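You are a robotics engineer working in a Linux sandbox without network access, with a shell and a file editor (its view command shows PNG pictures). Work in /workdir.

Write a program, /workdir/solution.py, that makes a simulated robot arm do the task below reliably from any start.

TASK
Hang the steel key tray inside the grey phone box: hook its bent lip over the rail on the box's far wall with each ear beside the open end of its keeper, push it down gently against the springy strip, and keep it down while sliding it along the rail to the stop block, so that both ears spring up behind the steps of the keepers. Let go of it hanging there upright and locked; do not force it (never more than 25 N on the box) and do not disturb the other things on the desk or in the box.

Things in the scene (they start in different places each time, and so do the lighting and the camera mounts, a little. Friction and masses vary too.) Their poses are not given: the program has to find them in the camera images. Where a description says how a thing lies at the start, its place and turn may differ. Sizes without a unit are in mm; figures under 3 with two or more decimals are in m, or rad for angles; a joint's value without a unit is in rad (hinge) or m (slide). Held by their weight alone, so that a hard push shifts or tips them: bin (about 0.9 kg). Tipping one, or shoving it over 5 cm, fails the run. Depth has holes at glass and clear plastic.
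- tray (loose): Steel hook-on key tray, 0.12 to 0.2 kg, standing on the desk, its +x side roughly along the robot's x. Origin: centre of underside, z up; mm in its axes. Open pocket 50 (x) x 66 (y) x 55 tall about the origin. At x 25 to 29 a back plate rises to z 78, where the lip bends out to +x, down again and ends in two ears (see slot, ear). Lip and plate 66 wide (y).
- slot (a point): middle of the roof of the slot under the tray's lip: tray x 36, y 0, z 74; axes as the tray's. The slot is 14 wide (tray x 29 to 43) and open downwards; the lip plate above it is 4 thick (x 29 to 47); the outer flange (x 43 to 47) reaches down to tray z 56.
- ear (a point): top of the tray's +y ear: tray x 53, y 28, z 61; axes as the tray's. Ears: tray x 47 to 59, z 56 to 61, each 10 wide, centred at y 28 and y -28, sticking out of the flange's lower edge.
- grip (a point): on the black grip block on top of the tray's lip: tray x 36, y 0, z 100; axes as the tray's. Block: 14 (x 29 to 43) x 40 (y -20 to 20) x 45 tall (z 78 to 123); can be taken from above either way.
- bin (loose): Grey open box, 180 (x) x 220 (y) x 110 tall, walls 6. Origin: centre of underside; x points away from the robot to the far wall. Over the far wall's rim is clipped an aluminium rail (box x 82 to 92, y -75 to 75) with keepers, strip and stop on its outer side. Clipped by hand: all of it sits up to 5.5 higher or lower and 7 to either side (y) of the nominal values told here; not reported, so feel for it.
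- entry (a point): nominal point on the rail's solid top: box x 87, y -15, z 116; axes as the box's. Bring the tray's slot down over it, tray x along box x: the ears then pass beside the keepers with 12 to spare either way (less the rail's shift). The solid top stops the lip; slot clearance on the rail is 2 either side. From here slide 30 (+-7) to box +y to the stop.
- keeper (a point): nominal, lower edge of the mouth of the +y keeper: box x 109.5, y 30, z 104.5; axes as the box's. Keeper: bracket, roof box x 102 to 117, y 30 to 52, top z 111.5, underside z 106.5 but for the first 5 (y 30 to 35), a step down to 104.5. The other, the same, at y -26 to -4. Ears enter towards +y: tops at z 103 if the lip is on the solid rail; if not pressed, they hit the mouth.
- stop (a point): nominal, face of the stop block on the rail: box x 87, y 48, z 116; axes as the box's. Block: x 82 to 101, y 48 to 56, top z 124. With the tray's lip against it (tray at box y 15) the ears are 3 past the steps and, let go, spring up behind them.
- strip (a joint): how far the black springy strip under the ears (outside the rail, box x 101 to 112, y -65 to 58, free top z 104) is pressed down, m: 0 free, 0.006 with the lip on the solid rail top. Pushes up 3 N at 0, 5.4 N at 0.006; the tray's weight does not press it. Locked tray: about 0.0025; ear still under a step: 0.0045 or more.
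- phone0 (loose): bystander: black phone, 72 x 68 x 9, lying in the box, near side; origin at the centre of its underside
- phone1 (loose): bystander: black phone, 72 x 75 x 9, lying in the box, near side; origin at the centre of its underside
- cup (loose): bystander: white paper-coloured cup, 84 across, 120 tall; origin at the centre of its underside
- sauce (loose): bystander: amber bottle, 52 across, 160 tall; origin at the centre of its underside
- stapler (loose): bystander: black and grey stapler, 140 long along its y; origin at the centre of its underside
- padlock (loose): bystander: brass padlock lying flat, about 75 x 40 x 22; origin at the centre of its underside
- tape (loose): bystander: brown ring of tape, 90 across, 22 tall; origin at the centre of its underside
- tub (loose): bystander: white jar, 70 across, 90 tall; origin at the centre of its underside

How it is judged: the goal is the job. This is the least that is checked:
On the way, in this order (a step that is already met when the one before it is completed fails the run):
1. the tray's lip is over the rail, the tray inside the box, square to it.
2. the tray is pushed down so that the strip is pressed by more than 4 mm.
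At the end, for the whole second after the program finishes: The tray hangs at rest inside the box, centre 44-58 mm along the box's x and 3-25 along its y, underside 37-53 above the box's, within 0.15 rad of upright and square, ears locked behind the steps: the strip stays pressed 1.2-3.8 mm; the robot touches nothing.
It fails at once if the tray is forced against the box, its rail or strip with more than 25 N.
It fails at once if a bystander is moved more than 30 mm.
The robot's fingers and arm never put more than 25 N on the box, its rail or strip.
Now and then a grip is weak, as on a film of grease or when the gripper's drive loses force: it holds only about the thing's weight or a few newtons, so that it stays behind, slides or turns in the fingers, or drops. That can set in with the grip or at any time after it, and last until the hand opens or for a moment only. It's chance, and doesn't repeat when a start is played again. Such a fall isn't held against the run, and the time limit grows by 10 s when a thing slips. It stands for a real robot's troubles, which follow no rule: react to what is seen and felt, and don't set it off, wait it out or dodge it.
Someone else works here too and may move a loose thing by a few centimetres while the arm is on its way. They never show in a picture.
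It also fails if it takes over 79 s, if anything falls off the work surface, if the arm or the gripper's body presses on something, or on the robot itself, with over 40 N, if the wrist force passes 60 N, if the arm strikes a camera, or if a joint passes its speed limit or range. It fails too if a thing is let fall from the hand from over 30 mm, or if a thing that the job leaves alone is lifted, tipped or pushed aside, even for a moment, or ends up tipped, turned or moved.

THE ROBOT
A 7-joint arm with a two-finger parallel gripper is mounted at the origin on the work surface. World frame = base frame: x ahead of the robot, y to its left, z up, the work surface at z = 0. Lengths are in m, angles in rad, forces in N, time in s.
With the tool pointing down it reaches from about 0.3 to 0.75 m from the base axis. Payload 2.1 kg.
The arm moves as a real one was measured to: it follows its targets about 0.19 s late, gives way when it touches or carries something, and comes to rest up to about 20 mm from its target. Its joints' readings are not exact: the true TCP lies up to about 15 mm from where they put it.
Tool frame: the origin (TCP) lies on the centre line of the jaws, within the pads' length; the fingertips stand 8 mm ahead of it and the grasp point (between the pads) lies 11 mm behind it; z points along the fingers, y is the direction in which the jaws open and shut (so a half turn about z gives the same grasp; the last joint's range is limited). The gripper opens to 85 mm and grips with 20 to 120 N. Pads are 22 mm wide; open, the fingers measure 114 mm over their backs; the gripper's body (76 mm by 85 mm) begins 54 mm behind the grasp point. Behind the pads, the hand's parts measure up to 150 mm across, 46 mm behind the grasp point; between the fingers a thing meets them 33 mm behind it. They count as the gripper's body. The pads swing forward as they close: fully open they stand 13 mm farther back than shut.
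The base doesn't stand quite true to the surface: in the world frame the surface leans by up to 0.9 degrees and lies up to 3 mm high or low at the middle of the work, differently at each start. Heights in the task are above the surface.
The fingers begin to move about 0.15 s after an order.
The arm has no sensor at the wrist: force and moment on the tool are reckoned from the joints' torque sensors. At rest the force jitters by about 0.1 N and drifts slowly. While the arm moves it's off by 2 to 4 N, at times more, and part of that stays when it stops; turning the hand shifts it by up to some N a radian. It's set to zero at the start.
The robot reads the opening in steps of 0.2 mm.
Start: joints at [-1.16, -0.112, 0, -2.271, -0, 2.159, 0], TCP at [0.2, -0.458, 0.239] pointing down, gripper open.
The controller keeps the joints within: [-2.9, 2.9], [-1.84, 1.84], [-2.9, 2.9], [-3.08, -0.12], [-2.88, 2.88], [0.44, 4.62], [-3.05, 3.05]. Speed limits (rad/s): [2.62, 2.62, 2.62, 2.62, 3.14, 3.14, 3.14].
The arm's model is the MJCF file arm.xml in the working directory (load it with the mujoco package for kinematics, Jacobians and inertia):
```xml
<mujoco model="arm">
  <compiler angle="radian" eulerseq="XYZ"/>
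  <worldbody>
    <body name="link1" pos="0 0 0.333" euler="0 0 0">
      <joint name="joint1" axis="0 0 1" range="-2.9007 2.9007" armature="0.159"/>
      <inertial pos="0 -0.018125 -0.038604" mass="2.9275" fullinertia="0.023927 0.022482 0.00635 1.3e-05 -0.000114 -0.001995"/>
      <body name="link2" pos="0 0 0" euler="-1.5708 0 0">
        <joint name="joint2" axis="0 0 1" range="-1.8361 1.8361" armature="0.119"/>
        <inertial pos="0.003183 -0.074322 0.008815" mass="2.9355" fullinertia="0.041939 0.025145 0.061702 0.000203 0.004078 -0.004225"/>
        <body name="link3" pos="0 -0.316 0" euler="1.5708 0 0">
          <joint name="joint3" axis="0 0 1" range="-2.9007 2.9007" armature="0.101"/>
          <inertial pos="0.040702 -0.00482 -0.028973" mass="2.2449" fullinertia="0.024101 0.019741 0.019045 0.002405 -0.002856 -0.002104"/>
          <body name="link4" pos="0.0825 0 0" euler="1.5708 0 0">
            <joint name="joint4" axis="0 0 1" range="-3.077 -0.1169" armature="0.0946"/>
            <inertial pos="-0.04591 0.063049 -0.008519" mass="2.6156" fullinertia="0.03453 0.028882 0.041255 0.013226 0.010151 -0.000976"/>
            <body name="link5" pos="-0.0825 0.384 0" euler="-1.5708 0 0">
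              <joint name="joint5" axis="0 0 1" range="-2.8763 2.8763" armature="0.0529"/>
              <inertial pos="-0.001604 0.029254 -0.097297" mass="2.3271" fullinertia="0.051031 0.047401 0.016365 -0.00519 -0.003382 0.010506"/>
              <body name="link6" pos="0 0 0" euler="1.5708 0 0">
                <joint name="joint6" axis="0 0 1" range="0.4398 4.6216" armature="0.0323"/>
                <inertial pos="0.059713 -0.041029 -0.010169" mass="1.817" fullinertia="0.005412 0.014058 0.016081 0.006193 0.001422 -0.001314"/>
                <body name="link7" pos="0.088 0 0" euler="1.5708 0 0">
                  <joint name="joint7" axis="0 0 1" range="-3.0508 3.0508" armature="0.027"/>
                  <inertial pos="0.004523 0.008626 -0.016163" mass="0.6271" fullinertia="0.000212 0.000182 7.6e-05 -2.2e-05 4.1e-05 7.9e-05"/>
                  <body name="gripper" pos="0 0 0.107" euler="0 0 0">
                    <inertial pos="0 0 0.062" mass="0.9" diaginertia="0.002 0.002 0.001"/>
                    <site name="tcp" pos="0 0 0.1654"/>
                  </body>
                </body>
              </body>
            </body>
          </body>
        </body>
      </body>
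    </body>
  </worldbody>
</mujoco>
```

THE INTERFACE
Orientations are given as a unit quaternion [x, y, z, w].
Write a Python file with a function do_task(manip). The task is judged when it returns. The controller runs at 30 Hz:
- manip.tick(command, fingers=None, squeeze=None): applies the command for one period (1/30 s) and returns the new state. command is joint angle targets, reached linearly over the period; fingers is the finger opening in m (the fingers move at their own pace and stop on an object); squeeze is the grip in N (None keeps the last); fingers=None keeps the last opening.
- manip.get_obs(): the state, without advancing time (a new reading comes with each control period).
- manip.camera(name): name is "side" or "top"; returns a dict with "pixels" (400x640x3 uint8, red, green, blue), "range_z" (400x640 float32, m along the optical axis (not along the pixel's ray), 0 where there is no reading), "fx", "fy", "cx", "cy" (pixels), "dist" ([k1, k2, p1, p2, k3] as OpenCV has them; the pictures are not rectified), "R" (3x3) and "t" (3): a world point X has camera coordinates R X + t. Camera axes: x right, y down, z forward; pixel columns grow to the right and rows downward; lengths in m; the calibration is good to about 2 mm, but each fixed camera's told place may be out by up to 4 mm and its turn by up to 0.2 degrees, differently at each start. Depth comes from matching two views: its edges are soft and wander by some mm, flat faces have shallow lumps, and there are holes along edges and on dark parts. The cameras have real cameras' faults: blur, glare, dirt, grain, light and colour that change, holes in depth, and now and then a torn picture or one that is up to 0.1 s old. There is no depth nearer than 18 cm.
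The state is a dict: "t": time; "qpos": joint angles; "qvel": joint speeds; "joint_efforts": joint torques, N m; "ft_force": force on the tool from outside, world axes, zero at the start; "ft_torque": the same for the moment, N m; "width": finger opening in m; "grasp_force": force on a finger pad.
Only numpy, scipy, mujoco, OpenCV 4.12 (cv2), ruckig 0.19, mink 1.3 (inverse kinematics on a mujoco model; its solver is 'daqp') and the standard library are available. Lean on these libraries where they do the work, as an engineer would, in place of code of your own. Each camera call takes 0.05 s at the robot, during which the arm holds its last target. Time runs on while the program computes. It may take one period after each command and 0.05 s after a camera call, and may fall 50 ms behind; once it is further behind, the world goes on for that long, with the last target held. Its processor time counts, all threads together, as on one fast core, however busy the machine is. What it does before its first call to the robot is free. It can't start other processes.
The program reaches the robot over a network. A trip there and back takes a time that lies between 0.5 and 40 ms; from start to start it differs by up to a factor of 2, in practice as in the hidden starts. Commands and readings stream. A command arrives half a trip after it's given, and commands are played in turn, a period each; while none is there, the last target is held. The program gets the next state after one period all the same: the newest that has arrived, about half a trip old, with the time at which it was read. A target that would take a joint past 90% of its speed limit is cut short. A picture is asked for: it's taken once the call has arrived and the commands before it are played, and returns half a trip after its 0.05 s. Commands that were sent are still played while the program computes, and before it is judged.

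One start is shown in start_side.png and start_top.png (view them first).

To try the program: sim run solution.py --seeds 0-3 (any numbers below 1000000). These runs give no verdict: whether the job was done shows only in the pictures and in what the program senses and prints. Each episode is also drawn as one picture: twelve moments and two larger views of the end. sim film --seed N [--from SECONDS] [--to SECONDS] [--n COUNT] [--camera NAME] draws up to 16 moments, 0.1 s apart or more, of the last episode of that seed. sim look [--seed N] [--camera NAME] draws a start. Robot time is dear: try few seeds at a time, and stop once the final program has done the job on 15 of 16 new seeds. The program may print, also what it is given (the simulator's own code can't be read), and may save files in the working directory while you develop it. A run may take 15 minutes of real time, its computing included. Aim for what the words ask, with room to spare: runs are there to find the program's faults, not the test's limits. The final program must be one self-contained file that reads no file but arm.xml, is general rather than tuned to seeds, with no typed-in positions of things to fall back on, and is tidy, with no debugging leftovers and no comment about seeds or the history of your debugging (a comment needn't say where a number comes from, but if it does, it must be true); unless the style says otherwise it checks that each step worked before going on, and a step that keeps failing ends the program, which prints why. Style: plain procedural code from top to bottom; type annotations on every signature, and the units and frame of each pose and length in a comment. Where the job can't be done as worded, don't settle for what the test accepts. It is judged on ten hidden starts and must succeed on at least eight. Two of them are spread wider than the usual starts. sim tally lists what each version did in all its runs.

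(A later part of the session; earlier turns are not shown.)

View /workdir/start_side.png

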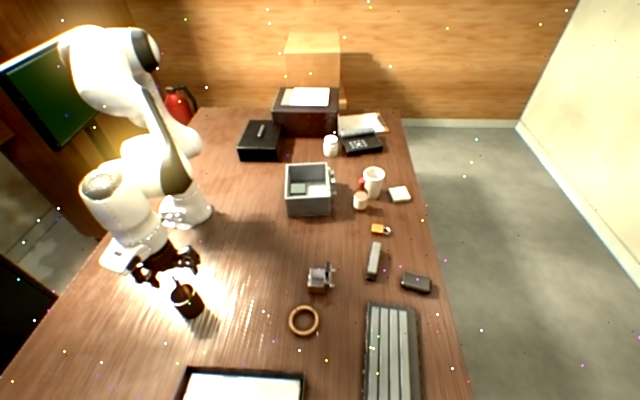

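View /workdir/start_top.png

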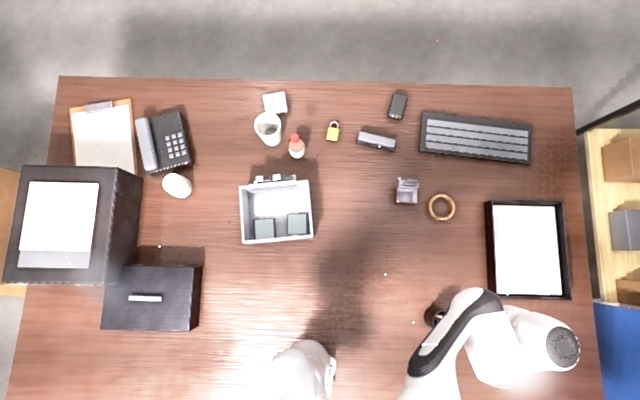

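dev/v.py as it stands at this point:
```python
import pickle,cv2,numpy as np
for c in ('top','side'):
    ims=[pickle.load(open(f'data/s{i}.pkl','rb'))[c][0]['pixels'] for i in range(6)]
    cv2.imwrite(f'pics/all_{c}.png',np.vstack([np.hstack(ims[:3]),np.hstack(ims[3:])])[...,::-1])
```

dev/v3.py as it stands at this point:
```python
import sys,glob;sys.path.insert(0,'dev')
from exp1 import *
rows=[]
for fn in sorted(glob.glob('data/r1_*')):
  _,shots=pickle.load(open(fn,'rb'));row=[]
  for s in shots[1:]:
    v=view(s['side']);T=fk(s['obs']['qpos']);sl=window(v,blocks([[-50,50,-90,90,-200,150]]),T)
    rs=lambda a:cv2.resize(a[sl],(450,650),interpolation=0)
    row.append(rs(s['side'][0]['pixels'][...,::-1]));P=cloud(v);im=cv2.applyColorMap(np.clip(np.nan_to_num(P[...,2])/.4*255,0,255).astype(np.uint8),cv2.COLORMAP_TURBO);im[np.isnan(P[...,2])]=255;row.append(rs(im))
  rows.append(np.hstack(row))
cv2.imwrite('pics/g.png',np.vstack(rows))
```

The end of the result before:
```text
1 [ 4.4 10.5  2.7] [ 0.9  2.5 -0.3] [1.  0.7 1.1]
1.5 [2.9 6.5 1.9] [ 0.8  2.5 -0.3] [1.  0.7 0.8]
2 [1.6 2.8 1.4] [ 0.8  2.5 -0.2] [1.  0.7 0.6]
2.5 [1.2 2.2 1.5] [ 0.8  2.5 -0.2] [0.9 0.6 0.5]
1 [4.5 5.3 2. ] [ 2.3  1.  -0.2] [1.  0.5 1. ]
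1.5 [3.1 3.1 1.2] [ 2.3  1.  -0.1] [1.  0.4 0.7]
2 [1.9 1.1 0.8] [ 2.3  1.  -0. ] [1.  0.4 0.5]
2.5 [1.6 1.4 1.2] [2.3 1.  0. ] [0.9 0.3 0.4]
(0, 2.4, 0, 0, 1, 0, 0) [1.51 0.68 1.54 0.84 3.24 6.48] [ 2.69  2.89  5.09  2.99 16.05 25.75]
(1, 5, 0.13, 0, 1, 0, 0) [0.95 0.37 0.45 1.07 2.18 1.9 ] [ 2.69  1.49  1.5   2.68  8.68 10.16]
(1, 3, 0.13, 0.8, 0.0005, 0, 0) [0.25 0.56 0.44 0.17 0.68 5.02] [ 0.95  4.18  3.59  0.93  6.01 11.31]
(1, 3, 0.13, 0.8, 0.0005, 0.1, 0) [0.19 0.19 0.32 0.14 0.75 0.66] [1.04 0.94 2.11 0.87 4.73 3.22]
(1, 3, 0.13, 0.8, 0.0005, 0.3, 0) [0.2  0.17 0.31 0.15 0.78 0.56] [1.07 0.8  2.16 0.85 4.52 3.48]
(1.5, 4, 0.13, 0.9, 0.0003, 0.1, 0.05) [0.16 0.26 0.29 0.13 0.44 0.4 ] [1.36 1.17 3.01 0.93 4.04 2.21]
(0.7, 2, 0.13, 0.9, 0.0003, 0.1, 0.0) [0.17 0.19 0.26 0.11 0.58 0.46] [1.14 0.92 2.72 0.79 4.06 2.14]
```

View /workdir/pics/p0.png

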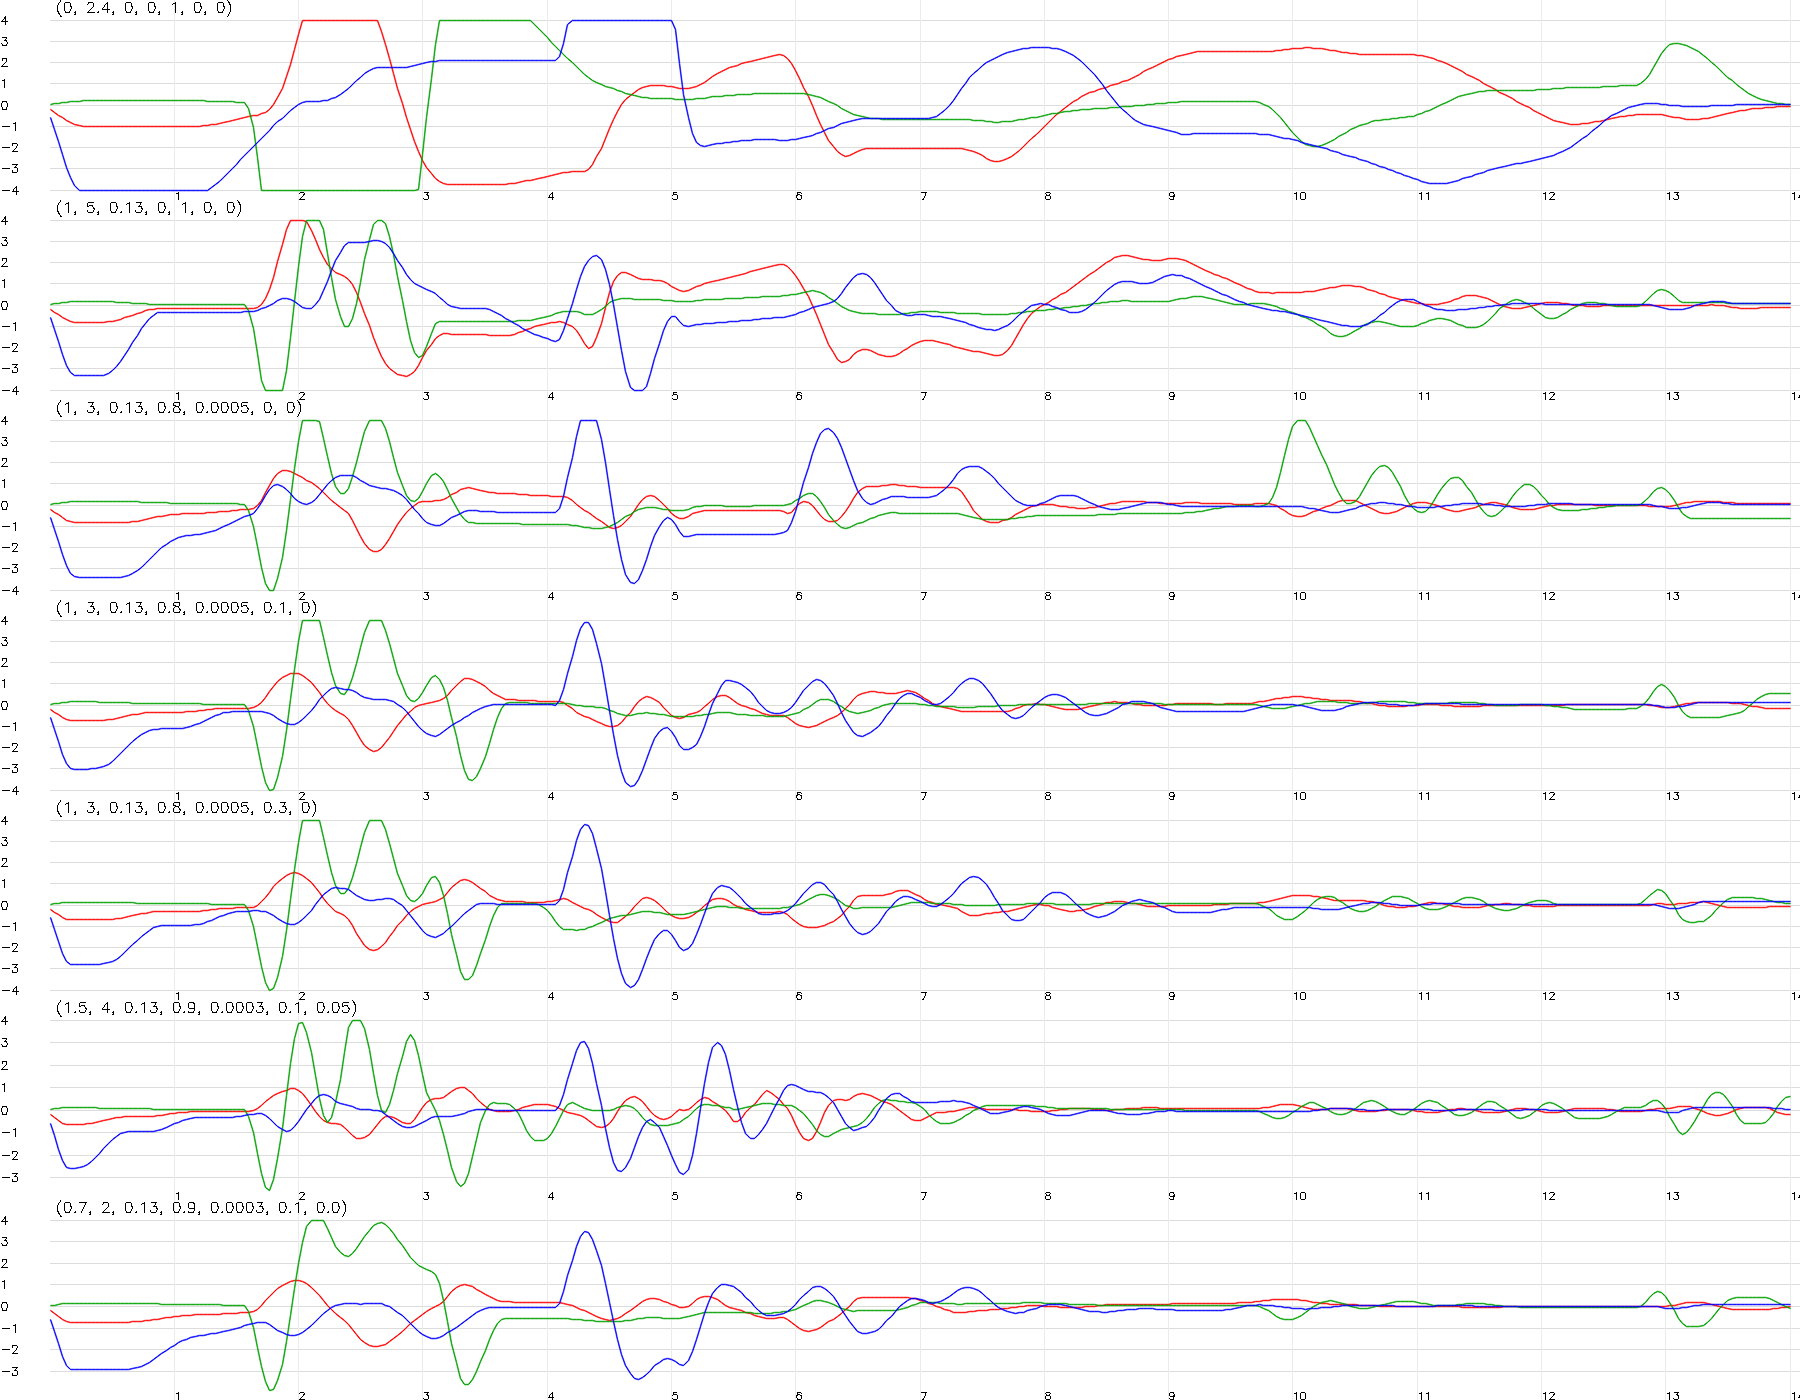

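```bash
cd /workdir; cat > solution.py <<'E'
"""Hang the key tray on the rail of the phone box and lock its ears behind the keepers' steps.

Units are m, rad, N and s unless a comment says otherwise. A pose is a 4x4 matrix. Two world frames are used:
  seen world  the base frame as the side camera's calibration has it; things are located in it
  arm world   the base frame as the joint readings have it; the arm is commanded in it
They differ by up to some 20 mm, so the hand or the held tray is measured in the same picture as its goal.
The rail frame is the box frame shifted with the rail: the nominal rail dimensions are exact in it.
"""
from collections import deque
from dataclasses import dataclass, field
from typing import Any

import cv2
import mink
import mujoco
import numpy as np
import ruckig
from scipy.spatial.transform import Rotation

Array = np.ndarray
Part = tuple[Array, Array]  # blocks (m, own frame) and their pose (seen world)

# Shapes are unions of blocks, written x0 x1 y0 y1 z0 z1 in mm and kept in m, each in its own frame.
TRAY = np.reshape([
    [-25, 25, -33, 33, 0, 3], [-25, -22, -33, 33, 0, 55], [-25, 25, -33, -30, 0, 55], [-25, 25, 30, 33, 0, 55],
    [22, 25, -33, 33, 0, 55], [25, 29, -33, 33, 0, 78], [29, 47, -33, 33, 74, 78], [43, 47, -33, 33, 56, 78],
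    [47, 59, 23, 33, 56, 61], [47, 59, -33, -23, 56, 61], [29, 43, -20, 20, 78, 123]], (-1, 3, 2)) / 1000
BOX = np.reshape([
    [-90, 90, -110, 110, 0, 6], [-90, -84, -110, 110, 0, 110], [84, 90, -110, 110, 0, 110],
    [-90, 90, -110, -104, 0, 110], [-90, 90, 104, 110, 0, 110]], (-1, 3, 2)) / 1000
RAIL = np.reshape([
    [82, 92, -75, 75, 96, 116], [102, 117, 30, 52, 106, 111.5], [102, 117, -26, -4, 106, 111.5],
    [82, 101, 48, 56, 110, 124], [101, 112, -65, 58, 100, 104], [92, 117, -65, 58, 90, 94],
    [92, 112, -73, -65, 92, 104]], (-1, 3, 2)) / 1000

GRIP = np.array([0.036, 0.0, 0.096])     # tray frame: where the TCP goes to hold the grip block
SLOT = np.array([0.036, 0.0, 0.074])     # tray frame: middle of the slot's roof
ENTRY = np.array([0.087, -0.015, 0.116])  # rail frame: where the slot comes down on the rail
LOCK_Y = 0.015                           # rail frame: y of the tray against the stop
OPENING = 0.050                          # m between the pads on the way to the grip block
SQUEEZE = 80.0                           # N
PRESS = 10.0                             # N on rail and strip together while sliding
HOVER = 0.200                            # m, height of the empty hand's TCP above the desk between places

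DT = 1 / 30
JOINT_STIFFNESS = np.array([40, 30, 50, 25, 35, 25, 10.0])      # N m/rad, of the arm's own controller
TOOL_STIFFNESS = np.array([400, 400, 400, 15, 15, 15.0])        # N/m and N m/rad, the same
JOINT_FRICTION = np.array([0.6, 0.72, 0.68, 0.85, 0.5, 0.68, 0.32])  # N m, the share that is compensated
FAST = (0.45, 1.2, 1.3)                  # m/s, m/s^2, rad/s
CAREFUL = (0.12, 0.4, 0.6)
CREEP = (0.018, 0.15, 0.15)

BLUR = {"top": 0.95, "side": 0.75}       # pixels, softness of each camera's depth edges
CELL = 0.004                             # m, cell size of the height map
MAP_ORIGIN = np.array([0.10, -0.60])     # seen world x, y of the height map's first cell
MAP_SHAPE = (190, 300)

MODEL = mujoco.MjModel.from_xml_path("arm.xml")
KINEMATICS = mink.Configuration(MODEL)
TCP_TASK = mink.FrameTask("tcp", "site", position_cost=1.0, orientation_cost=0.5)
ELBOW_TASK = mink.PostureTask(MODEL, cost=[0, 0, 1, 0, 0, 0, 0])
ELBOW_TASK.set_target(np.zeros(7))
JOINT_LIMITS = [mink.ConfigurationLimit(MODEL, min_distance_from_limits=0.08)]


class StepFailed(Exception):
    """A step did not have the effect it should; the message says what was found."""


@dataclass
class Arm:
    manip: Any
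    state: dict                    # newest reading
    target: Array                  # TCP pose being tracked, arm world
    joints: deque                  # the last few joint solutions for the target, newest last
    holding: bool = False          # the tray should be between the fingers
    bias: Array = field(default_factory=lambda: np.zeros(7))      # N m, integral action
    friction: Array = field(default_factory=lambda: np.zeros(7))  # -1..1, the way each joint is being driven
    push: Array = field(default_factory=lambda: np.zeros(3))      # N on the surroundings, arm world
    soft: Array = field(default_factory=lambda: np.zeros((0, 3)))  # unit axes left to comply, arm world
    forces: deque = field(default_factory=lambda: deque(maxlen=4))  # N on the tool, arm world


@dataclass
class Camera:
    name: str
    calibration: dict              # as manip.camera gives it
    origin: Array                  # seen world
    rays: Array                    # per pixel, seen world, scaled to unit depth
    depth: Array                   # m, newest averaged picture, NaN where there is no reading
    desk: Array                    # pose of the desk surface as this camera sees it


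@dataclass
class Scene:
    side: Camera
    top: Camera
    box: Array = field(default_factory=lambda: np.eye(4))         # seen world
    rail_shift: Array = field(default_factory=lambda: np.eye(4))  # rail frame in the box frame
    arm_error: Array = field(default_factory=lambda: np.zeros(3))  # seen TCP position minus the arm's


# ---------------------------------------------------------------- geometry

def pose(position: Any = (0, 0, 0), turn: Any = (0, 0, 0)) -> Array:
    """Pose from a position (m) and a rotation vector (rad)."""
    result = np.eye(4)
    result[:3, :3] = Rotation.from_rotvec(turn).as_matrix()
    result[:3, 3] = position
    return result


def place(frame: Array, points: Array) -> Array:
    """Points given in a frame (m), in that frame's parent."""
    return points @ frame[:3, :3].T + frame[:3, 3]


def relative(frame: Array, other: Array) -> Array:
    """The pose `other` as seen from `frame`; both have the same parent."""
    return np.linalg.solve(frame, other)


def turn_of(frame: Array) -> Array:
    """Rotation vector of a pose, rad."""
    return Rotation.from_matrix(frame[:3, :3]).as_rotvec()


def yaw_of(frame: Array) -> float:
    """Heading of a pose's x axis in its parent, rad."""
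    return float(np.arctan2(frame[1, 0], frame[0, 0]))


def corners(blocks: Array) -> Array:
    """Corners of all blocks, m, in the blocks' frame."""
    return np.concatenate([np.reshape(np.meshgrid(*block), (3, -1)).T for block in blocks])


def hand_blocks(width: float) -> Array:
    """Rough shape of the hand at an opening `width` (m): blocks in m, tool frame."""
    half = width * 500  # mm, as is everything down to the last line
    swing = np.arcsin((half - 5.4) / 57)
    ahead = 57 * np.cos(swing) - 56.7
    crank = 0.709 - swing - 0.12
    knuckle = np.array([30.6 + 31.7 * np.cos(crank), -99.7 + 31.7 * np.sin(crank)])
    finger = [[-11, 11, half, half + 10, ahead - 30, ahead + 8], [-13, 13, half + 2, half + 26, ahead - 48, ahead - 30],
              [-11, 11, 30, knuckle[0], -105, knuckle[1] + 5]]
    for share in (0.1, 0.35, 0.6, 0.85):
        y, z = (1 - share) * np.array([12.7, -93]) + share * np.array([half + 7.3, ahead - 37])
        finger.append([-19, 19, y - 7, y + 7, z - 8, z + 8])
        y, z = (1 - share) * knuckle + share * np.array([half + 25, ahead - 43])
        finger.append([-11, 11, y - 6, y + 6, z - 8, z + 8])
    mirrored = [[x0, x1, -y1, -y0, z0, z1] for x0, x1, y0, y1, z0, z1 in finger]
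    body = [[-30, 30, -38, 38, -165, -85], [-37, 37, -20, 20, -165, -100]]
    return np.reshape(finger + mirrored + body, (-1, 3, 2)) / 1000


# ---------------------------------------------------------------- vision

def read_depth(manip: Any, name: str, count: int) -> tuple[dict, Array]:
    """One picture's calibration, and the mean depth (m) of `count` pictures with NaN at the holes."""
    pictures = [manip.camera(name) for _ in range(count)]
    stack = np.stack([picture["range_z"] for picture in pictures])
    readings = np.count_nonzero(stack, axis=0)
    depth = np.where(2 * readings >= count, stack.sum(axis=0) / np.maximum(readings, 1), np.nan)
    return pictures[0], depth.astype(np.float32)


def open_camera(manip: Any, name: str) -> Camera:
    """Take a camera's first pictures and fit the desk plane to them."""
    picture, depth = read_depth(manip, name, 8)
    matrix = np.array([[picture["fx"], 0, picture["cx"]], [0, picture["fy"], picture["cy"]], [0, 0, 1]])
    pixels = np.dstack(np.meshgrid(np.arange(depth.shape[1]), np.arange(depth.shape[0]))).astype(np.float32)
    flat = cv2.undistortPoints(pixels.reshape(-1, 1, 2), matrix, picture["dist"]).reshape(pixels.shape)
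    rays = (np.dstack([flat, np.ones(depth.shape)]) @ picture["R"]).astype(np.float32)
    origin = -picture["R"].T @ picture["t"]
    points = (origin + rays[::3, ::3] * depth[::3, ::3, None]).reshape(-1, 3)  # seen world
    points = points[np.all(np.abs(points - [0.5, 0, 0]) < [0.25, 0.45, 0.03], axis=1)]
    design = np.column_stack([points[:, :2], np.ones(len(points))])
    plane = np.array([0, 0, np.median(points[:, 2])])  # z = plane . (x, y, 1)
    for tolerance in (0.012, 0.006, 0.004, 0.003):
        near = np.abs(design @ plane - points[:, 2]) < tolerance
        plane = np.linalg.lstsq(design[near], points[near, 2], rcond=None)[0]
    return Camera(name, picture, origin, rays, depth, pose([0, 0, plane[2]], [plane[1], -plane[0], 0]))


def project(camera: Camera, points: Array) -> tuple[Array, Array, Array]:
    """Pixel column, pixel row and depth (m) of seen-world points."""
    lens = camera.calibration
    x, y, z = np.moveaxis((points - camera.origin) @ lens["R"].T, -1, 0)
    radius2 = (x * x + y * y) / (z * z)
    scale = (1 + radius2 * (lens["dist"][0] + radius2 * lens["dist"][1])) / z
    return lens["fx"] * x * scale + lens["cx"], lens["fy"] * y * scale + lens["cy"], z


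def window(camera: Camera, part: Part) -> tuple[slice, slice]:
    """The rows and columns of the picture around a part."""
    columns, rows, _ = project(camera, place(part[1], corners(part[0])))
    top, left = (int(np.clip(values.min() - 4, 0, size - 8)) for values, size in zip((rows, columns), camera.depth.shape))
    return slice(top, max(int(rows.max()) + 6, top + 8)), slice(left, max(int(columns.max()) + 6, left + 8))


def cast(origin: Array, rays: Array, part: Part) -> Array:
    """Depth (m) at which each seen-world ray from `origin` meets a part; 9 m where it does not."""
    blocks, frame = part
    start = (origin - frame[:3, 3]) @ frame[:3, :3]
    inverse = 1 / (frame[:3, :3].T.astype(np.float32) @ rays.reshape(-1, 3).T + np.float32(1e-9))
    depth = np.full(inverse.shape[1], 9, np.float32)
    for block in (blocks - start[:, None]).astype(np.float32):
        low, high = block[:, :1] * inverse, block[:, 1:] * inverse
        enter = np.minimum(low, high).max(axis=0)
        np.minimum(depth, enter, out=depth, where=enter < np.maximum(low, high).min(axis=0))
    return depth.reshape(rays.shape[:2])


def backdrop(camera: Camera, rays: Array, others: list[Part]) -> Array:
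    """Depth (m) of the desk and the other known parts along seen-world rays."""
    normal = camera.desk[:3, 2]
    depth = ((camera.desk[:3, 3] - camera.origin) @ normal / (rays @ normal)).astype(np.float32)
    for part in others:
        depth = np.minimum(depth, cast(camera.origin, rays, part))
    return depth


def search(camera: Camera, part: Part, others: list[Part], reach: Any, turns: list[Array]) -> Array:
    """Coarse seen-world pose of a part: the best of a grid of shifts within `reach` (m, along the axes of the
    seen world) and of `turns` (poses in the part's frame)."""
    blocks, guess = part
    step = 0.005
    axes = [step * np.arange(-round(extent / step), round(extent / step) + 1) for extent in reach]
    shifts = np.reshape(np.meshgrid(*axes), (3, -1)).T
    best_score, best = -np.inf, guess
    for turn in turns:
        frame = guess @ turn
        rays = camera.rays[window(camera, (blocks, frame))]
        depth = cast(camera.origin, rays, (blocks, frame))
        visible = depth < backdrop(camera, rays, others) - 0.015
        points = camera.origin + rays[visible] * depth[visible, None]
        if len(points) < 20:
            continue
        points = points[np.linspace(0, len(points) - 1, 200).astype(int)]
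        columns, rows, expected = project(camera, points + shifts[:, None])
        found = camera.depth[np.clip(np.rint(rows).astype(int), 0, camera.depth.shape[0] - 1),
                             np.clip(np.rint(columns).astype(int), 0, camera.depth.shape[1] - 1)]
        scores = np.nan_to_num(1 / (1 + ((found - expected) / 0.008) ** 2), nan=0.25).mean(axis=1)
        if scores.max() > best_score:
            best_score, best = scores.max(), pose(shifts[scores.argmax()]) @ frame
    return best


def fit(camera: Camera, part: Part, others: list[Part], spread: Any, rounds: int = 7) -> tuple[Array, float]:
    """Refine a part's seen-world pose by matching its rendered depth to the camera's.

    `spread` says how far off the guess may be along and about the part's axes (m, rad); 0 fixes that freedom.
    Also returns the share of the part's visible pixels that the measured depth confirms.
    """
    blocks, guess = part
    area = window(camera, part)
    measured = camera.depth[area]
    fine = 3 if measured.size < 3000 else 2  # rays per pixel, each way
    rays = cv2.resize(camera.rays[area], None, fx=fine, fy=fine)
    behind = backdrop(camera, rays, others)
    centre = corners(blocks).mean(axis=0)  # part frame
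    size = np.linalg.norm(corners(blocks) - centre, axis=1).mean()
    free = np.flatnonzero(spread)
    steps = np.repeat([0.001, 0.001 / size], 3)
    prior = (steps[free] / np.asarray(spread)[free]) ** 2

    def moved(change: Array) -> Array:
        return guess @ pose(centre + change[:3], change[3:]) @ pose(-centre)

    def soften(depth: Array) -> Array:
        blurred = cv2.GaussianBlur(depth, (0, 0), BLUR[camera.name] * fine)
        return cv2.resize(blurred, measured.shape[::-1], interpolation=cv2.INTER_AREA)

    def render(change: Array) -> Array:
        return soften(np.minimum(cast(camera.origin, rays, (blocks, moved(change))), behind))

    change = np.zeros(6)
    for index in range(rounds):
        rendered = render(change)
        if index % 2 == 0:
            slopes = np.array([(render(change + step) - render(change - step)).ravel() / 2
                               for step in np.diag(steps)[free]])
        # Depth is less certain at edges, because they wander.
        noise = np.hypot(0.004, 0.35 * np.hypot(*np.gradient(rendered))).ravel()
        misfit = np.nan_to_num(rendered - measured, nan=9).ravel()
        tolerance = 3.0 if index < rounds / 2 else 1.5
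        weights = 0.15 / noise ** 2 / (1 + (misfit / noise / tolerance) ** 2) ** 2
        change[free] -= steps[free] * np.linalg.solve((slopes * weights) @ slopes.T + np.diag(prior),
                                                      (slopes * weights) @ misfit + prior * change[free] / steps[free])
    covered = ((soften(behind) - rendered > 0.015) & np.isfinite(measured)).ravel()
    confirmed = np.count_nonzero(covered & (np.abs(misfit) < 2 * noise))
    return moved(change), confirmed / max(np.count_nonzero(covered), 40)


def height_map(camera: Camera) -> Array:
    """Height above the desk (m) of what the camera sees in each cell, leaving out the arm."""
    points = (camera.origin + camera.rays * camera.depth[..., None])[np.isfinite(camera.depth)]
    points = place(np.linalg.inv(camera.desk), points)
    cells = np.rint((points[:, :2] - MAP_ORIGIN) / CELL).astype(int)
    keep = np.all((cells >= 0) & (cells < MAP_SHAPE), axis=1) & (points[:, 2] < 0.19)
    heights = np.zeros(MAP_SHAPE, np.float32)
    np.maximum.at(heights, tuple(cells[keep].T), points[keep, 2])
    return heights


def outline(part: Part, xs: Array, ys: Array) -> Array:
    """Height (m) of a part, posed in the desk frame, over the grid `xs` by `ys` (m, desk frame)."""
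    far = 8.0  # m; rays from this height are as good as parallel
    x, y = np.meshgrid(xs, ys, indexing="ij")
    rays = np.dstack([x / far, y / far, -np.ones_like(x)]).astype(np.float32)
    return np.maximum(far - cast(np.array([0, 0, far]), rays, part), 0)


def detect(heights: Array, blocks: Array, attitudes: list[Array], radius: float) -> list[tuple[float, Array]]:
    """Best place in the height map for each attitude (pose about the desk's origin) of a shape that fits within
    `radius` (m): correlation and desk-frame pose, the best first."""
    half = round(radius / CELL)
    grid = CELL * np.arange(-half, half + 1)
    heights = cv2.GaussianBlur(heights, (0, 0), 1)
    found = []
    for attitude in attitudes:
        template = cv2.GaussianBlur(outline((blocks + [-0.002, 0.002], attitude), grid, grid), (0, 0), 1)
        _, score, _, (column, row) = cv2.minMaxLoc(cv2.matchTemplate(heights, template, cv2.TM_CCOEFF_NORMED))
        found.append((score, pose([*(MAP_ORIGIN + CELL * np.array([row + half, column + half])), 0]) @ attitude))
    return sorted(found, key=lambda item: -item[0])


def yaws(limit: float, step: float) -> list[Array]:
    """Poses turned about z by multiples of `step`, up to `limit` either way (rad)."""
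    count = round(limit / step)
    return [pose(turn=[0, 0, step * index]) for index in range(-count, count + 1)]


def box_part(scene: Scene) -> Part:
    """The box with its rail."""
    return np.concatenate([BOX, RAIL + scene.rail_shift[:3, 3:]]), scene.box


def hand_part(arm: Arm, scene: Scene) -> Part:
    """The hand where the cameras should see it."""
    return hand_blocks(arm.state["width"]), pose(scene.arm_error) @ tcp(arm)


def find_box(scene: Scene) -> None:
    """Locate the box and its rail in both cameras' pictures, and shift the top camera to agree with the side one."""
    side, top = scene.side, scene.top
    shape = box_part(scene)[0]
    planar = [0.02, 0.02, 0, 0, 0, 0.2]
    guess = top.desk @ detect(height_map(top), shape, yaws(1.3, 0.05), 0.15)[0][1]
    from_top, top_match = fit(top, (shape, guess), [], planar)
    guess = side.desk @ relative(top.desk, from_top)
    guess = search(side, (shape, guess), [], [0.015, 0.015, 0], [pose()])
    from_side, side_match = fit(side, (shape, guess), [], planar)
    print(f"box: match {top_match:.2f} {side_match:.2f} yaw {yaw_of(from_top):.3f} {yaw_of(from_side):.3f}")
    if min(top_match, side_match) < 0.6:
        raise StepFailed("the box is not to be seen")
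    shifts = [relative(box, fit(camera, (RAIL, box), [(BOX, box)], [0, 0.006, 0.005, 0, 0, 0])[0])[:3, 3]
              for camera, box in ((top, from_top), (side, from_side))]
    print("rail", np.round(np.array(shifts) * 1000, 1).tolist())
    scene.rail_shift = pose(np.clip(np.mean(shifts, axis=0), [0, -0.007, -0.0055], [0, 0.007, 0.0055]))
    scene.box = from_side @ pose(turn=[0, 0, yaw_of(relative(from_side, from_top)) / 2])
    offset = from_side[:3, 3] - from_top[:3, 3]
    top.origin, top.desk = top.origin + offset, pose(offset) @ top.desk


def find_tray(scene: Scene) -> Array:
    """Seen-world pose of the tray, from the top camera's picture."""
    top = scene.top
    guess = top.desk @ detect(height_map(top), TRAY, yaws(np.pi, 0.15), 0.072)[0][1]
    tray, match = fit(top, (TRAY, guess), [box_part(scene)], [0.02, 0.02, 0, 0, 0, 0.3])
    print(f"tray: match {match:.2f}")
    if match < 0.6:
        raise StepFailed("the tray is not to be seen")
    return tray


def look(arm: Arm, camera: Camera, count: int) -> None:
    """Renew a camera's depth from `count` pictures."""
    camera.depth = read_depth(arm.manip, camera.name, count)[1]


def track_box(scene: Scene, others: list[Part]) -> float:
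    """Update the box's pose from the side camera's picture; returns how far its rail has moved, m."""
    shape, before = box_part(scene)
    guess = search(scene.side, (shape, before), others, [0.06, 0.06, 0], yaws(0.3, 0.06))
    box, match = fit(scene.side, (shape, guess), others, [0.02, 0.02, 0, 0, 0, 0.2])
    change = relative(before, box)
    moved = float(np.linalg.norm(place(change, ENTRY) - ENTRY))
    print(f"track box: match {match:.2f} change {np.round(change[:2, 3] * 1000, 1)} yaw {yaw_of(change):.3f}")
    if match < 0.55:
        raise StepFailed("the box is not where it was")
    same = moved < 0.003 and abs(yaw_of(change)) < 0.025
    scene.box = before @ pose(change[:3, 3] / 2, turn_of(change) / 2) if same else box
    return moved


# ---------------------------------------------------------------- motion

def forward(joints: Array) -> Array:
    """TCP pose (arm world) at given joint angles."""
    KINEMATICS.update(joints)
    return KINEMATICS.get_transform_frame_to_world("tcp", "site").as_matrix()


def tcp(arm: Arm) -> Array:
    """TCP pose (arm world) as the joints read."""
    return forward(arm.state["qpos"])


def inverse(target: Array, joints: Array, rounds: int) -> Array:
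    """Joint angles for a TCP pose (arm world), starting from `joints`."""
    KINEMATICS.update(joints)
    TCP_TASK.set_target(mink.SE3.from_matrix(target))
    for _ in range(rounds):
        change = mink.solve_ik(KINEMATICS, [TCP_TASK, ELBOW_TASK], 1.0, "daqp", 1e-4, limits=JOINT_LIMITS)
        KINEMATICS.integrate_inplace(change, 1.0)
    return KINEMATICS.q


def force(arm: Arm) -> Array:
    """Smoothed force on the tool, N, arm world."""
    return np.mean(arm.forces, axis=0)


def tick(arm: Arm, fingers: float | None = None) -> None:
    """Track arm.target for one period, making up for the arm's lag, sag and joint friction."""
    joints = inverse(arm.target, arm.joints[-1], 2)
    jacobian = np.zeros((6, 7))
    mujoco.mj_jacSite(MODEL, KINEMATICS.data, jacobian[:3], jacobian[3:], 0)
    stiffness = np.diag(JOINT_STIFFNESS) + jacobian.T @ (TOOL_STIFFNESS[:, None] * jacobian)
    advance = joints - arm.joints[-1]
    arm.joints.append(joints)
    error = arm.joints[0] - arm.state["qpos"]  # against the target that the reading can have caught up with
    yielded = arm.soft.T @ arm.soft @ jacobian[:3] @ error
    error -= np.linalg.lstsq(jacobian * [1, 1, 0, 1, 1, 1, 1], np.append(yielded, [0, 0, 0]), rcond=None)[0]
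    arm.bias += 2.0 * DT * stiffness @ np.clip(error, -0.004, 0.004)
    arm.friction = np.clip(arm.friction + (advance + 0.1 * error) / 0.0005, -1, 1)
    torque = arm.bias + JOINT_FRICTION * arm.friction + jacobian[:3].T @ arm.push
    command = joints + 0.13 * advance / DT + 0.6 * error + np.linalg.solve(stiffness, torque)
    arm.state = arm.manip.tick(np.clip(command, *MODEL.jnt_range.T), fingers=fingers, squeeze=SQUEEZE)
    arm.forces.append(arm.state["ft_force"])
    if arm.holding and arm.state["width"] < 0.008:
        arm.holding = False
        raise StepFailed("the tray slipped out of the fingers")


def wait(arm: Arm, seconds: float) -> None:
    """Hold the target for a time."""
    for _ in range(round(seconds / DT)):
        tick(arm)


def settle(arm: Arm) -> None:
    """Hold the target until the arm rests on it, for 1.2 s at the most."""
    recent = deque(maxlen=5)
    for _ in range(round(1.2 / DT)):
        tick(arm)
        recent.append(tcp(arm)[:3, 3] - arm.target[:3, 3])
        if len(recent) == 5 and np.abs(recent).max() < 0.001 and np.ptp(recent, axis=0).max() < 0.0002:
            return


def path(start: Array, goal: Array, pace: tuple[float, float, float]) -> list[Array]:
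    """Poses, one per period, on a straight jerk-limited move between two poses of the same frame."""
    speed, acceleration, turn_speed = pace
    shift, turn = goal[:3, 3] - start[:3, 3], turn_of(relative(start, goal))
    length = max(np.linalg.norm(shift), np.linalg.norm(turn) * speed / turn_speed, 1e-5)
    request, trajectory = ruckig.InputParameter(1), ruckig.Trajectory(1)
    request.current_position, request.target_position = [0.0], [length]
    request.max_velocity, request.max_acceleration, request.max_jerk = [speed], [acceleration], [4 * acceleration]
    ruckig.Ruckig(1).calculate(request, trajectory)
    times = np.minimum(np.arange(DT, trajectory.duration + DT, DT), trajectory.duration)
    shares = [trajectory.at_time(time)[0][0] / length for time in times]
    return [pose(share * shift) @ start @ pose(turn=share * turn) for share in shares]


def halt(arm: Arm) -> None:
    """Make the present pose the target, so that the arm stops working against whatever holds it back."""
    arm.target = tcp(arm)
    arm.joints.extend([inverse(arm.target, arm.state["qpos"], 3)] * arm.joints.maxlen)


def move(arm: Arm, goal: Array, pace: tuple[float, float, float], limit: float = 12.0) -> None:
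    """Move the TCP to `goal` (arm world); meeting a force over `limit` (N) on the way fails the step."""
    zero = force(arm)
    for arm.target in path(arm.target, goal, pace):
        tick(arm)
        if np.linalg.norm(force(arm) - zero) > limit:
            halt(arm)
            raise StepFailed("the arm met something on its way")


def set_fingers(arm: Arm, opening: float) -> None:
    """Order an opening (m) and wait until the fingers have stopped."""
    widths = deque(maxlen=4)
    tick(arm, opening)
    for index in range(round(1.5 / DT)):
        tick(arm)
        widths.append(arm.state["width"])
        if index > 9 and np.ptp(widths) < 0.0003:
            return


# ---------------------------------------------------------------- the job

def rail_frame(scene: Scene) -> Array:
    """Pose of the rail frame, seen world."""
    return scene.box @ scene.rail_shift


def at_entry(scene: Scene, offset: Any) -> Array:
    """Seen-world pose of the upright tray with its slot at `offset` (m, rail frame) from the entry point."""
    return rail_frame(scene) @ pose(ENTRY + offset - SLOT)


def choose_grasp(tray: Array, scene: Scene) -> Array:
    """TCP pose in the tray frame: from above, across the block's thickness, the way round that suits the wrist."""
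    options = [pose(GRIP, [0, 0, yaw]) @ pose(turn=[np.pi, 0, 0]) for yaw in (-np.pi / 2, np.pi / 2)]
    wrist = [max(abs(np.arctan2(frame[1, 3], frame[0, 3]) - yaw_of(frame) - yaw_of(option))
                 for frame in (tray, at_entry(scene, 0))) for option in options]
    return options[int(wrist[0] > 2.7 and wrist[1] < wrist[0])]


def pick(arm: Arm, scene: Scene, tray: Array) -> Array:
    """Grip the tray seen at `tray` (seen world); returns the tray's pose in the tool frame."""
    grasp = choose_grasp(tray, scene)
    tick(arm, OPENING)
    for _ in range(3):
        above = pose(-scene.arm_error) @ tray @ pose([0, 0, HOVER - GRIP[2]]) @ grasp
        move(arm, above, FAST)
        settle(arm)
        look(arm, scene.side, 5)
        shape, guess = hand_part(arm, scene)
        fingers = shape[shape[:, 2, 1] > -0.08]
        guess = search(scene.side, (fingers, guess), [], [0.025, 0.025, 0.025], [pose()])
        hand, hand_match = fit(scene.side, (fingers, guess), [box_part(scene)], [0.01, 0.01, 0.01, 0, 0, 0])
        scene.arm_error = hand[:3, 3] - tcp(arm)[:3, 3]
        others = [box_part(scene), hand_part(arm, scene)]
        guess = search(scene.side, (TRAY, tray), others, [0.06, 0.06, 0], yaws(0.45, 0.15))
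        seen, match = fit(scene.side, (TRAY, guess), others, [0.02, 0.02, 0, 0, 0, 0.3])
        change = relative(tray, seen)
        print(f"hand: match {hand_match:.2f} error {np.round(scene.arm_error * 1000, 1)}; tray match {match:.2f} "
              f"change {np.round(change[:2, 3] * 1000, 1)} {yaw_of(change):.3f}")
        if match < 0.55 or hand_match < 0.4:
            raise StepFailed("the tray or the hand is not where it should be")
        tray = seen
        if np.linalg.norm(change[:3, 3]) < 0.01:
            break
    move(arm, pose(-scene.arm_error) @ tray @ pose([0, 0, 0.045]) @ grasp, FAST)
    move(arm, pose(-scene.arm_error) @ tray @ grasp, CAREFUL, 8.0)
    settle(arm)
    set_fingers(arm, 0.0)
    print("width", arm.state["width"], arm.state["grasp_force"])
    if not 0.011 < arm.state["width"] < 0.017:
        raise StepFailed("the fingers did not close on the grip block")
    arm.holding = True
    return np.linalg.inv(grasp)


def carry_to(arm: Arm, scene: Scene, held: Array, tray: Array, pace: tuple[float, float, float],
             limit: float = 12.0) -> None:
    """Bring the tray, `held` in the tool frame, to the pose `tray` (seen world)."""
    move(arm, pose(-scene.arm_error) @ tray @ np.linalg.inv(held), pace, limit)


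def measure_held(arm: Arm, scene: Scene, held: Array) -> Array:
    """The tray's pose in the tool frame, from the side camera's picture; `held` is what it should be."""
    hand = hand_part(arm, scene)
    others = [box_part(scene), hand]
    expected = hand[1] @ held
    guess = search(scene.side, (TRAY, expected), others, [0.015, 0.02, 0.02], [pose()])
    loose, loose_match = fit(scene.side, (TRAY, guess), others, [0.02, 0.02, 0.02, 0.3, 0.3, 0.3])
    tray, match = fit(scene.side, (TRAY, guess), others, [0.02, 0.02, 0.02, 0, 0, 0])
    print(f"held: match {match:.2f} {loose_match:.2f} shift {np.round(relative(expected, tray)[:3, 3] * 1000, 1)} "
          f"turn {np.round(turn_of(relative(expected, loose)), 3)}")
    if match < 0.55:
        raise StepFailed("the tray is not in the hand as it should be")
    return relative(hand[1], tray)


def slot_position(arm: Arm, scene: Scene, held: Array) -> Array:
    """Where the held tray's slot is, relative to the entry point: m, rail frame."""
    return place(relative(rail_frame(scene), pose(scene.arm_error) @ tcp(arm) @ held), SLOT) - ENTRY


def regulate(arm: Arm, up: Array, zero: Array, wanted: float) -> None:
    """One period of pressing against `up` (unit axis) with `wanted` N; `zero` is the free force reading (N)."""
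    shortfall = wanted - (force(arm) - zero) @ up
    arm.push -= up * np.clip(3.0 * shortfall, -12, 12) * DT
    tick(arm)


def hang(arm: Arm, scene: Scene, held: Array) -> None:
    """Carry the tray, `held` in the tool frame, to the rail, hook it on and lock it."""
    move(arm, pose([0, 0, 0.16]) @ arm.target, FAST)
    for _ in range(3):
        carry_to(arm, scene, held, at_entry(scene, [-0.012, 0, 0.105]), FAST)
        settle(arm)
        look(arm, scene.side, 5)
        held = measure_held(arm, scene, held)
        hand = hand_part(arm, scene)
        if track_box(scene, [hand, (TRAY, hand[1] @ held)]) < 0.01:
            break
    carry_to(arm, scene, held, at_entry(scene, [-0.008, 0, 0.032]), CAREFUL, 7.0)
    settle(arm)
    look(arm, scene.side, 8)
    held = measure_held(arm, scene, held)
    hand = hand_part(arm, scene)
    track_box(scene, [hand, (TRAY, hand[1] @ held)])
    carry_to(arm, scene, held, at_entry(scene, [0.0003, 0, 0.028]), CREEP, 7.0)
    settle(arm)
    across, along, up = rail_frame(scene)[:3, :3].T
    zero = force(arm)
    print(arm.state["t"], "descend", slot_position(arm, scene, held) * 1000)
    for arm.target in path(arm.target, pose(-0.04 * up) @ arm.target, CREEP):
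        tick(arm)
        if (force(arm) - zero) @ up > 6:
            break
    halt(arm)
    arm.soft = np.array([across, up])
    for _ in range(30):
        regulate(arm, up, zero, PRESS)
    print(arm.state["t"], "seated", slot_position(arm, scene, held) * 1000, force(arm) - zero)
    if slot_position(arm, scene, held)[2] > 0.007:
        raise StepFailed("the lip did not go over the rail")
    positions = deque(maxlen=10)
    for arm.target in path(arm.target, pose(0.045 * along) @ arm.target, CREEP):
        regulate(arm, up, zero, PRESS)
        positions.append(slot_position(arm, scene, held)[1])
        if (zero - force(arm)) @ along > 11 or positions[-1] > 0.005 and np.ptp(positions) < 0.0005:
            break
    print(arm.state["t"], "slid", slot_position(arm, scene, held) * 1000, force(arm) - zero)
    halt(arm)
    arm.soft = np.eye(3)
    for _ in range(45):
        arm.push += along * np.clip(3.0 * (force(arm) - zero) @ along, -12, 12) * DT
        regulate(arm, up, zero, 0.0)
    print(arm.state["t"], "eased", slot_position(arm, scene, held) * 1000, force(arm) - zero)
    arm.holding = False
    set_fingers(arm, OPENING)
    arm.soft = np.zeros((0, 3))
    halt(arm)
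    move(arm, pose([0, 0, 0.1]) @ arm.target, CAREFUL)
    wait(arm, 0.3)
    look(arm, scene.side, 8)
    track_box(scene, [hand_part(arm, scene)])
    tray, match = fit(scene.side, (TRAY, at_entry(scene, [0, 0.03, 0.003])), [box_part(scene)], [0.02] * 3 + [0.3] * 3)
    print("final", match, relative(scene.box, tray)[:3, 3] * 1000, turn_of(relative(scene.box, tray)),
          place(relative(rail_frame(scene), tray), SLOT) * 1000)


def do_task(manip: Any) -> None:
    """Hang the tray in the box and lock it, or print why that could not be done."""
    state = manip.get_obs()
    arm = Arm(manip, state, forward(state["qpos"]), deque([state["qpos"]] * 4, maxlen=4))
    tick(arm)
    scene = Scene(open_camera(manip, "side"), open_camera(manip, "top"))
    try:
        find_box(scene)
        hang(arm, scene, pick(arm, scene, find_tray(scene)))
    except StepFailed as failure:
        print("failed:", failure)
E
cat > dev/rec_run.py <<'E'
import sys,pickle,time,zlib,traceback,numpy as np
sys.path.insert(0,'/workdir')
import solution as S
class Rec:
    def __init__(s,m): s.m=m;s.log=[];s.shots=[];s.n=0
    def get_obs(s): return s.m.get_obs()
    def tick(s,c,fingers=None,squeeze=None):
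        o=s.m.tick(c,fingers=fingers,squeeze=squeeze);f=sys._getframe(1);a=f.f_locals.get('arm');tag=[]
        while f and len(tag)<6: tag.append((f.f_code.co_name,f.f_lineno));f=f.f_back
        s.log.append(dict(o,cmd=c,ref=a.target.copy(),push=a.push.copy(),tag=tag));return o
    def camera(s,n): return s.m.camera(n)
def do_task(manip):
    r=Rec(manip);rd=S.read_depth
    def read(m,name,count):
        p,d=rd(m,name,count);r.shots.append(dict(name=name,pic={k:v for k,v in p.items() if k!='range_z'},depth=d,obs=manip.get_obs()));return p,d
    S.read_depth=read
    try:S.do_task(r)
    finally:
        fn='/workdir/data/run_%08d.pkl'%(time.time_ns()//1000%10**8);pickle.dump((r.log,r.shots),open(fn,'wb'));print(fn)
E
cat > dev/go.sh <<'E'
#!/bin/bash
cd /workdir; sim run ${2:-dev/rec_run.py} --seeds $1 > /tmp/out.txt; python - <<'P'
import re,os
s=None
for l in open('/tmp/out.txt'):
    m=re.match(r'seed (\d+):',l)
    if m:s=m[1]
    m=re.search(r'/workdir/data/run_\d+.pkl',l)
    if m: os.rename(m[0],f'/workdir/data/log{s}.pkl')
    else: print(l,end='')
P
E
chmod +x dev/go.sh
cat > dev/t3.py <<'E'
import sys,pickle,glob,time;sys.path.insert(0,'.')
from solution import *
import solution as S
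class M:
    def __init__(s,D):s.D=D;s.i=0
    def camera(s,n):s.i+=1;return s.D[n][s.i%len(s.D[n])]
for i in range(6):
    m=M(pickle.load(open(f'data/s{i}.pkl','rb')));t=time.time();sc=Scene(open_camera(m,'side'),open_camera(m,'top'));t1=time.time();find_box(sc);t2=time.time();T=find_tray(sc);t3=time.time();track_box(sc,[]);print(np.diff([t,t1,t2,t3,time.time()]).round(2),T[:3,3].round(4),yaw_of(T))
ims=[]
for fn in sorted(glob.glob('data/r1_*')):
  _,shots=pickle.load(open(fn,'rb'));cam=open_camera(M(shots[0]),'side')
  for s in shots[1:]:
    cam.depth=read_depth(M(s),'side',6)[1];T=forward(s['obs']['qpos']);sh=hand_blocks(s['obs']['width']);f=sh[sh[:,2,1]>-.08];t=time.time()
    g=search(cam,(f,T),[],[.025]*3,[pose()]);h,mt=fit(cam,(f,g),[],[.01]*3+[0]*3);print((g-T)[:3,3]*1e3,(h-T)[:3,3]*1e3,mt,time.time()-t)
    a=window(cam,(sh,h));r=cv2.resize(cam.rays[a],None,fx=3,fy=3);z=cast(cam.origin,r,(sh,h));z0=project(cam,h[:3,3])[2]
    col=lambda z:cv2.resize(cv2.applyColorMap(np.clip(np.nan_to_num((z-z0+.15)/.25)*255,0,255).astype(np.uint8),cv2.COLORMAP_TURBO),(400,400),interpolation=0)
    ims.append(np.vstack([col(z),col(cam.depth[a])]))
cv2.imwrite('pics/g.png',np.hstack(ims))
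E
OMP_NUM_THREADS=1 python dev/t3.py
```

View /workdir/pics/g.png

```text
box: match 0.92 0.96 yaw -0.292 -0.301
rail [[-0.0, 6.4, 2.7], [0.0, 5.6, 3.8]]
tray: match 0.99
track box: match 0.98 change [ 0.2 -0. ] yaw -0.005
[0.06 0.16 0.07 0.07] [ 0.4901 -0.0648  0.0033] 0.1851893211728044
box: match 0.97 0.95 yaw 0.276 0.267
rail [[-0.0, 0.4, -1.8], [-0.0, 0.4, -3.6]]
tray: match 0.99
track box: match 0.95 change [-0.1  0. ] yaw -0.003
[0.05 0.16 0.07 0.07] [0.5    0.3049 0.0033] -0.27499347249201267
box: match 0.97 0.96 yaw -0.258 -0.237
rail [[0.0, 1.3, 1.0], [0.0, -0.4, 3.9]]
tray: match 0.98
track box: match 0.97 change [-0.  0.] yaw 0.011
[0.05 0.16 0.08 0.07] [ 0.4675 -0.1639 -0.0062] -0.6564458086702677
box: match 0.94 0.97 yaw 0.050 0.048
rail [[0.0, 4.3, 1.0], [0.0, -0.7, 0.8]]
tray: match 0.97
track box: match 0.97 change [-0. -0.] yaw -0.001
[0.05 0.15 0.07 0.08] [ 0.4682  0.2459 -0.0069] -0.03764228652781033
box: match 0.94 0.97 yaw -0.253 -0.248
rail [[-0.0, 4.1, -2.2], [-0.0, 0.2, -1.4]]
tray: match 0.92
track box: match 0.97 change [-0.2  0. ] yaw 0.003
[0.05 0.15 0.07 0.07] [ 0.4313 -0.11    0.0055] 0.1513771638216434
box: match 0.88 0.94 yaw -0.135 -0.127
rail [[-0.0, -0.3, -5.6], [0.0, -1.2, -4.5]]
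tray: match 0.97
track box: match 0.96 change [-0.1  0. ] yaw 0.004
[0.05 0.15 0.08 0.08] [0.5226 0.2367 0.0033] -0.6995959150717522
[-5.  5. -5.] [-5.84195153  2.37639296 -4.14554814] 0.5470588235294118 0.03739500045776367
[-5.  5. -5.] [-6.15350798  0.65701377 -2.88868039] 0.6231884057971014 0.03606128692626953
[-10.  10.   0.] [-7.41621571  6.21278493  1.51326379] 0.4388646288209607 0.03439021110534668
[-5. 10.  0.] [-5.73529926  8.290466   -3.03346692] 0.5686274509803921 0.038478851318359375
```

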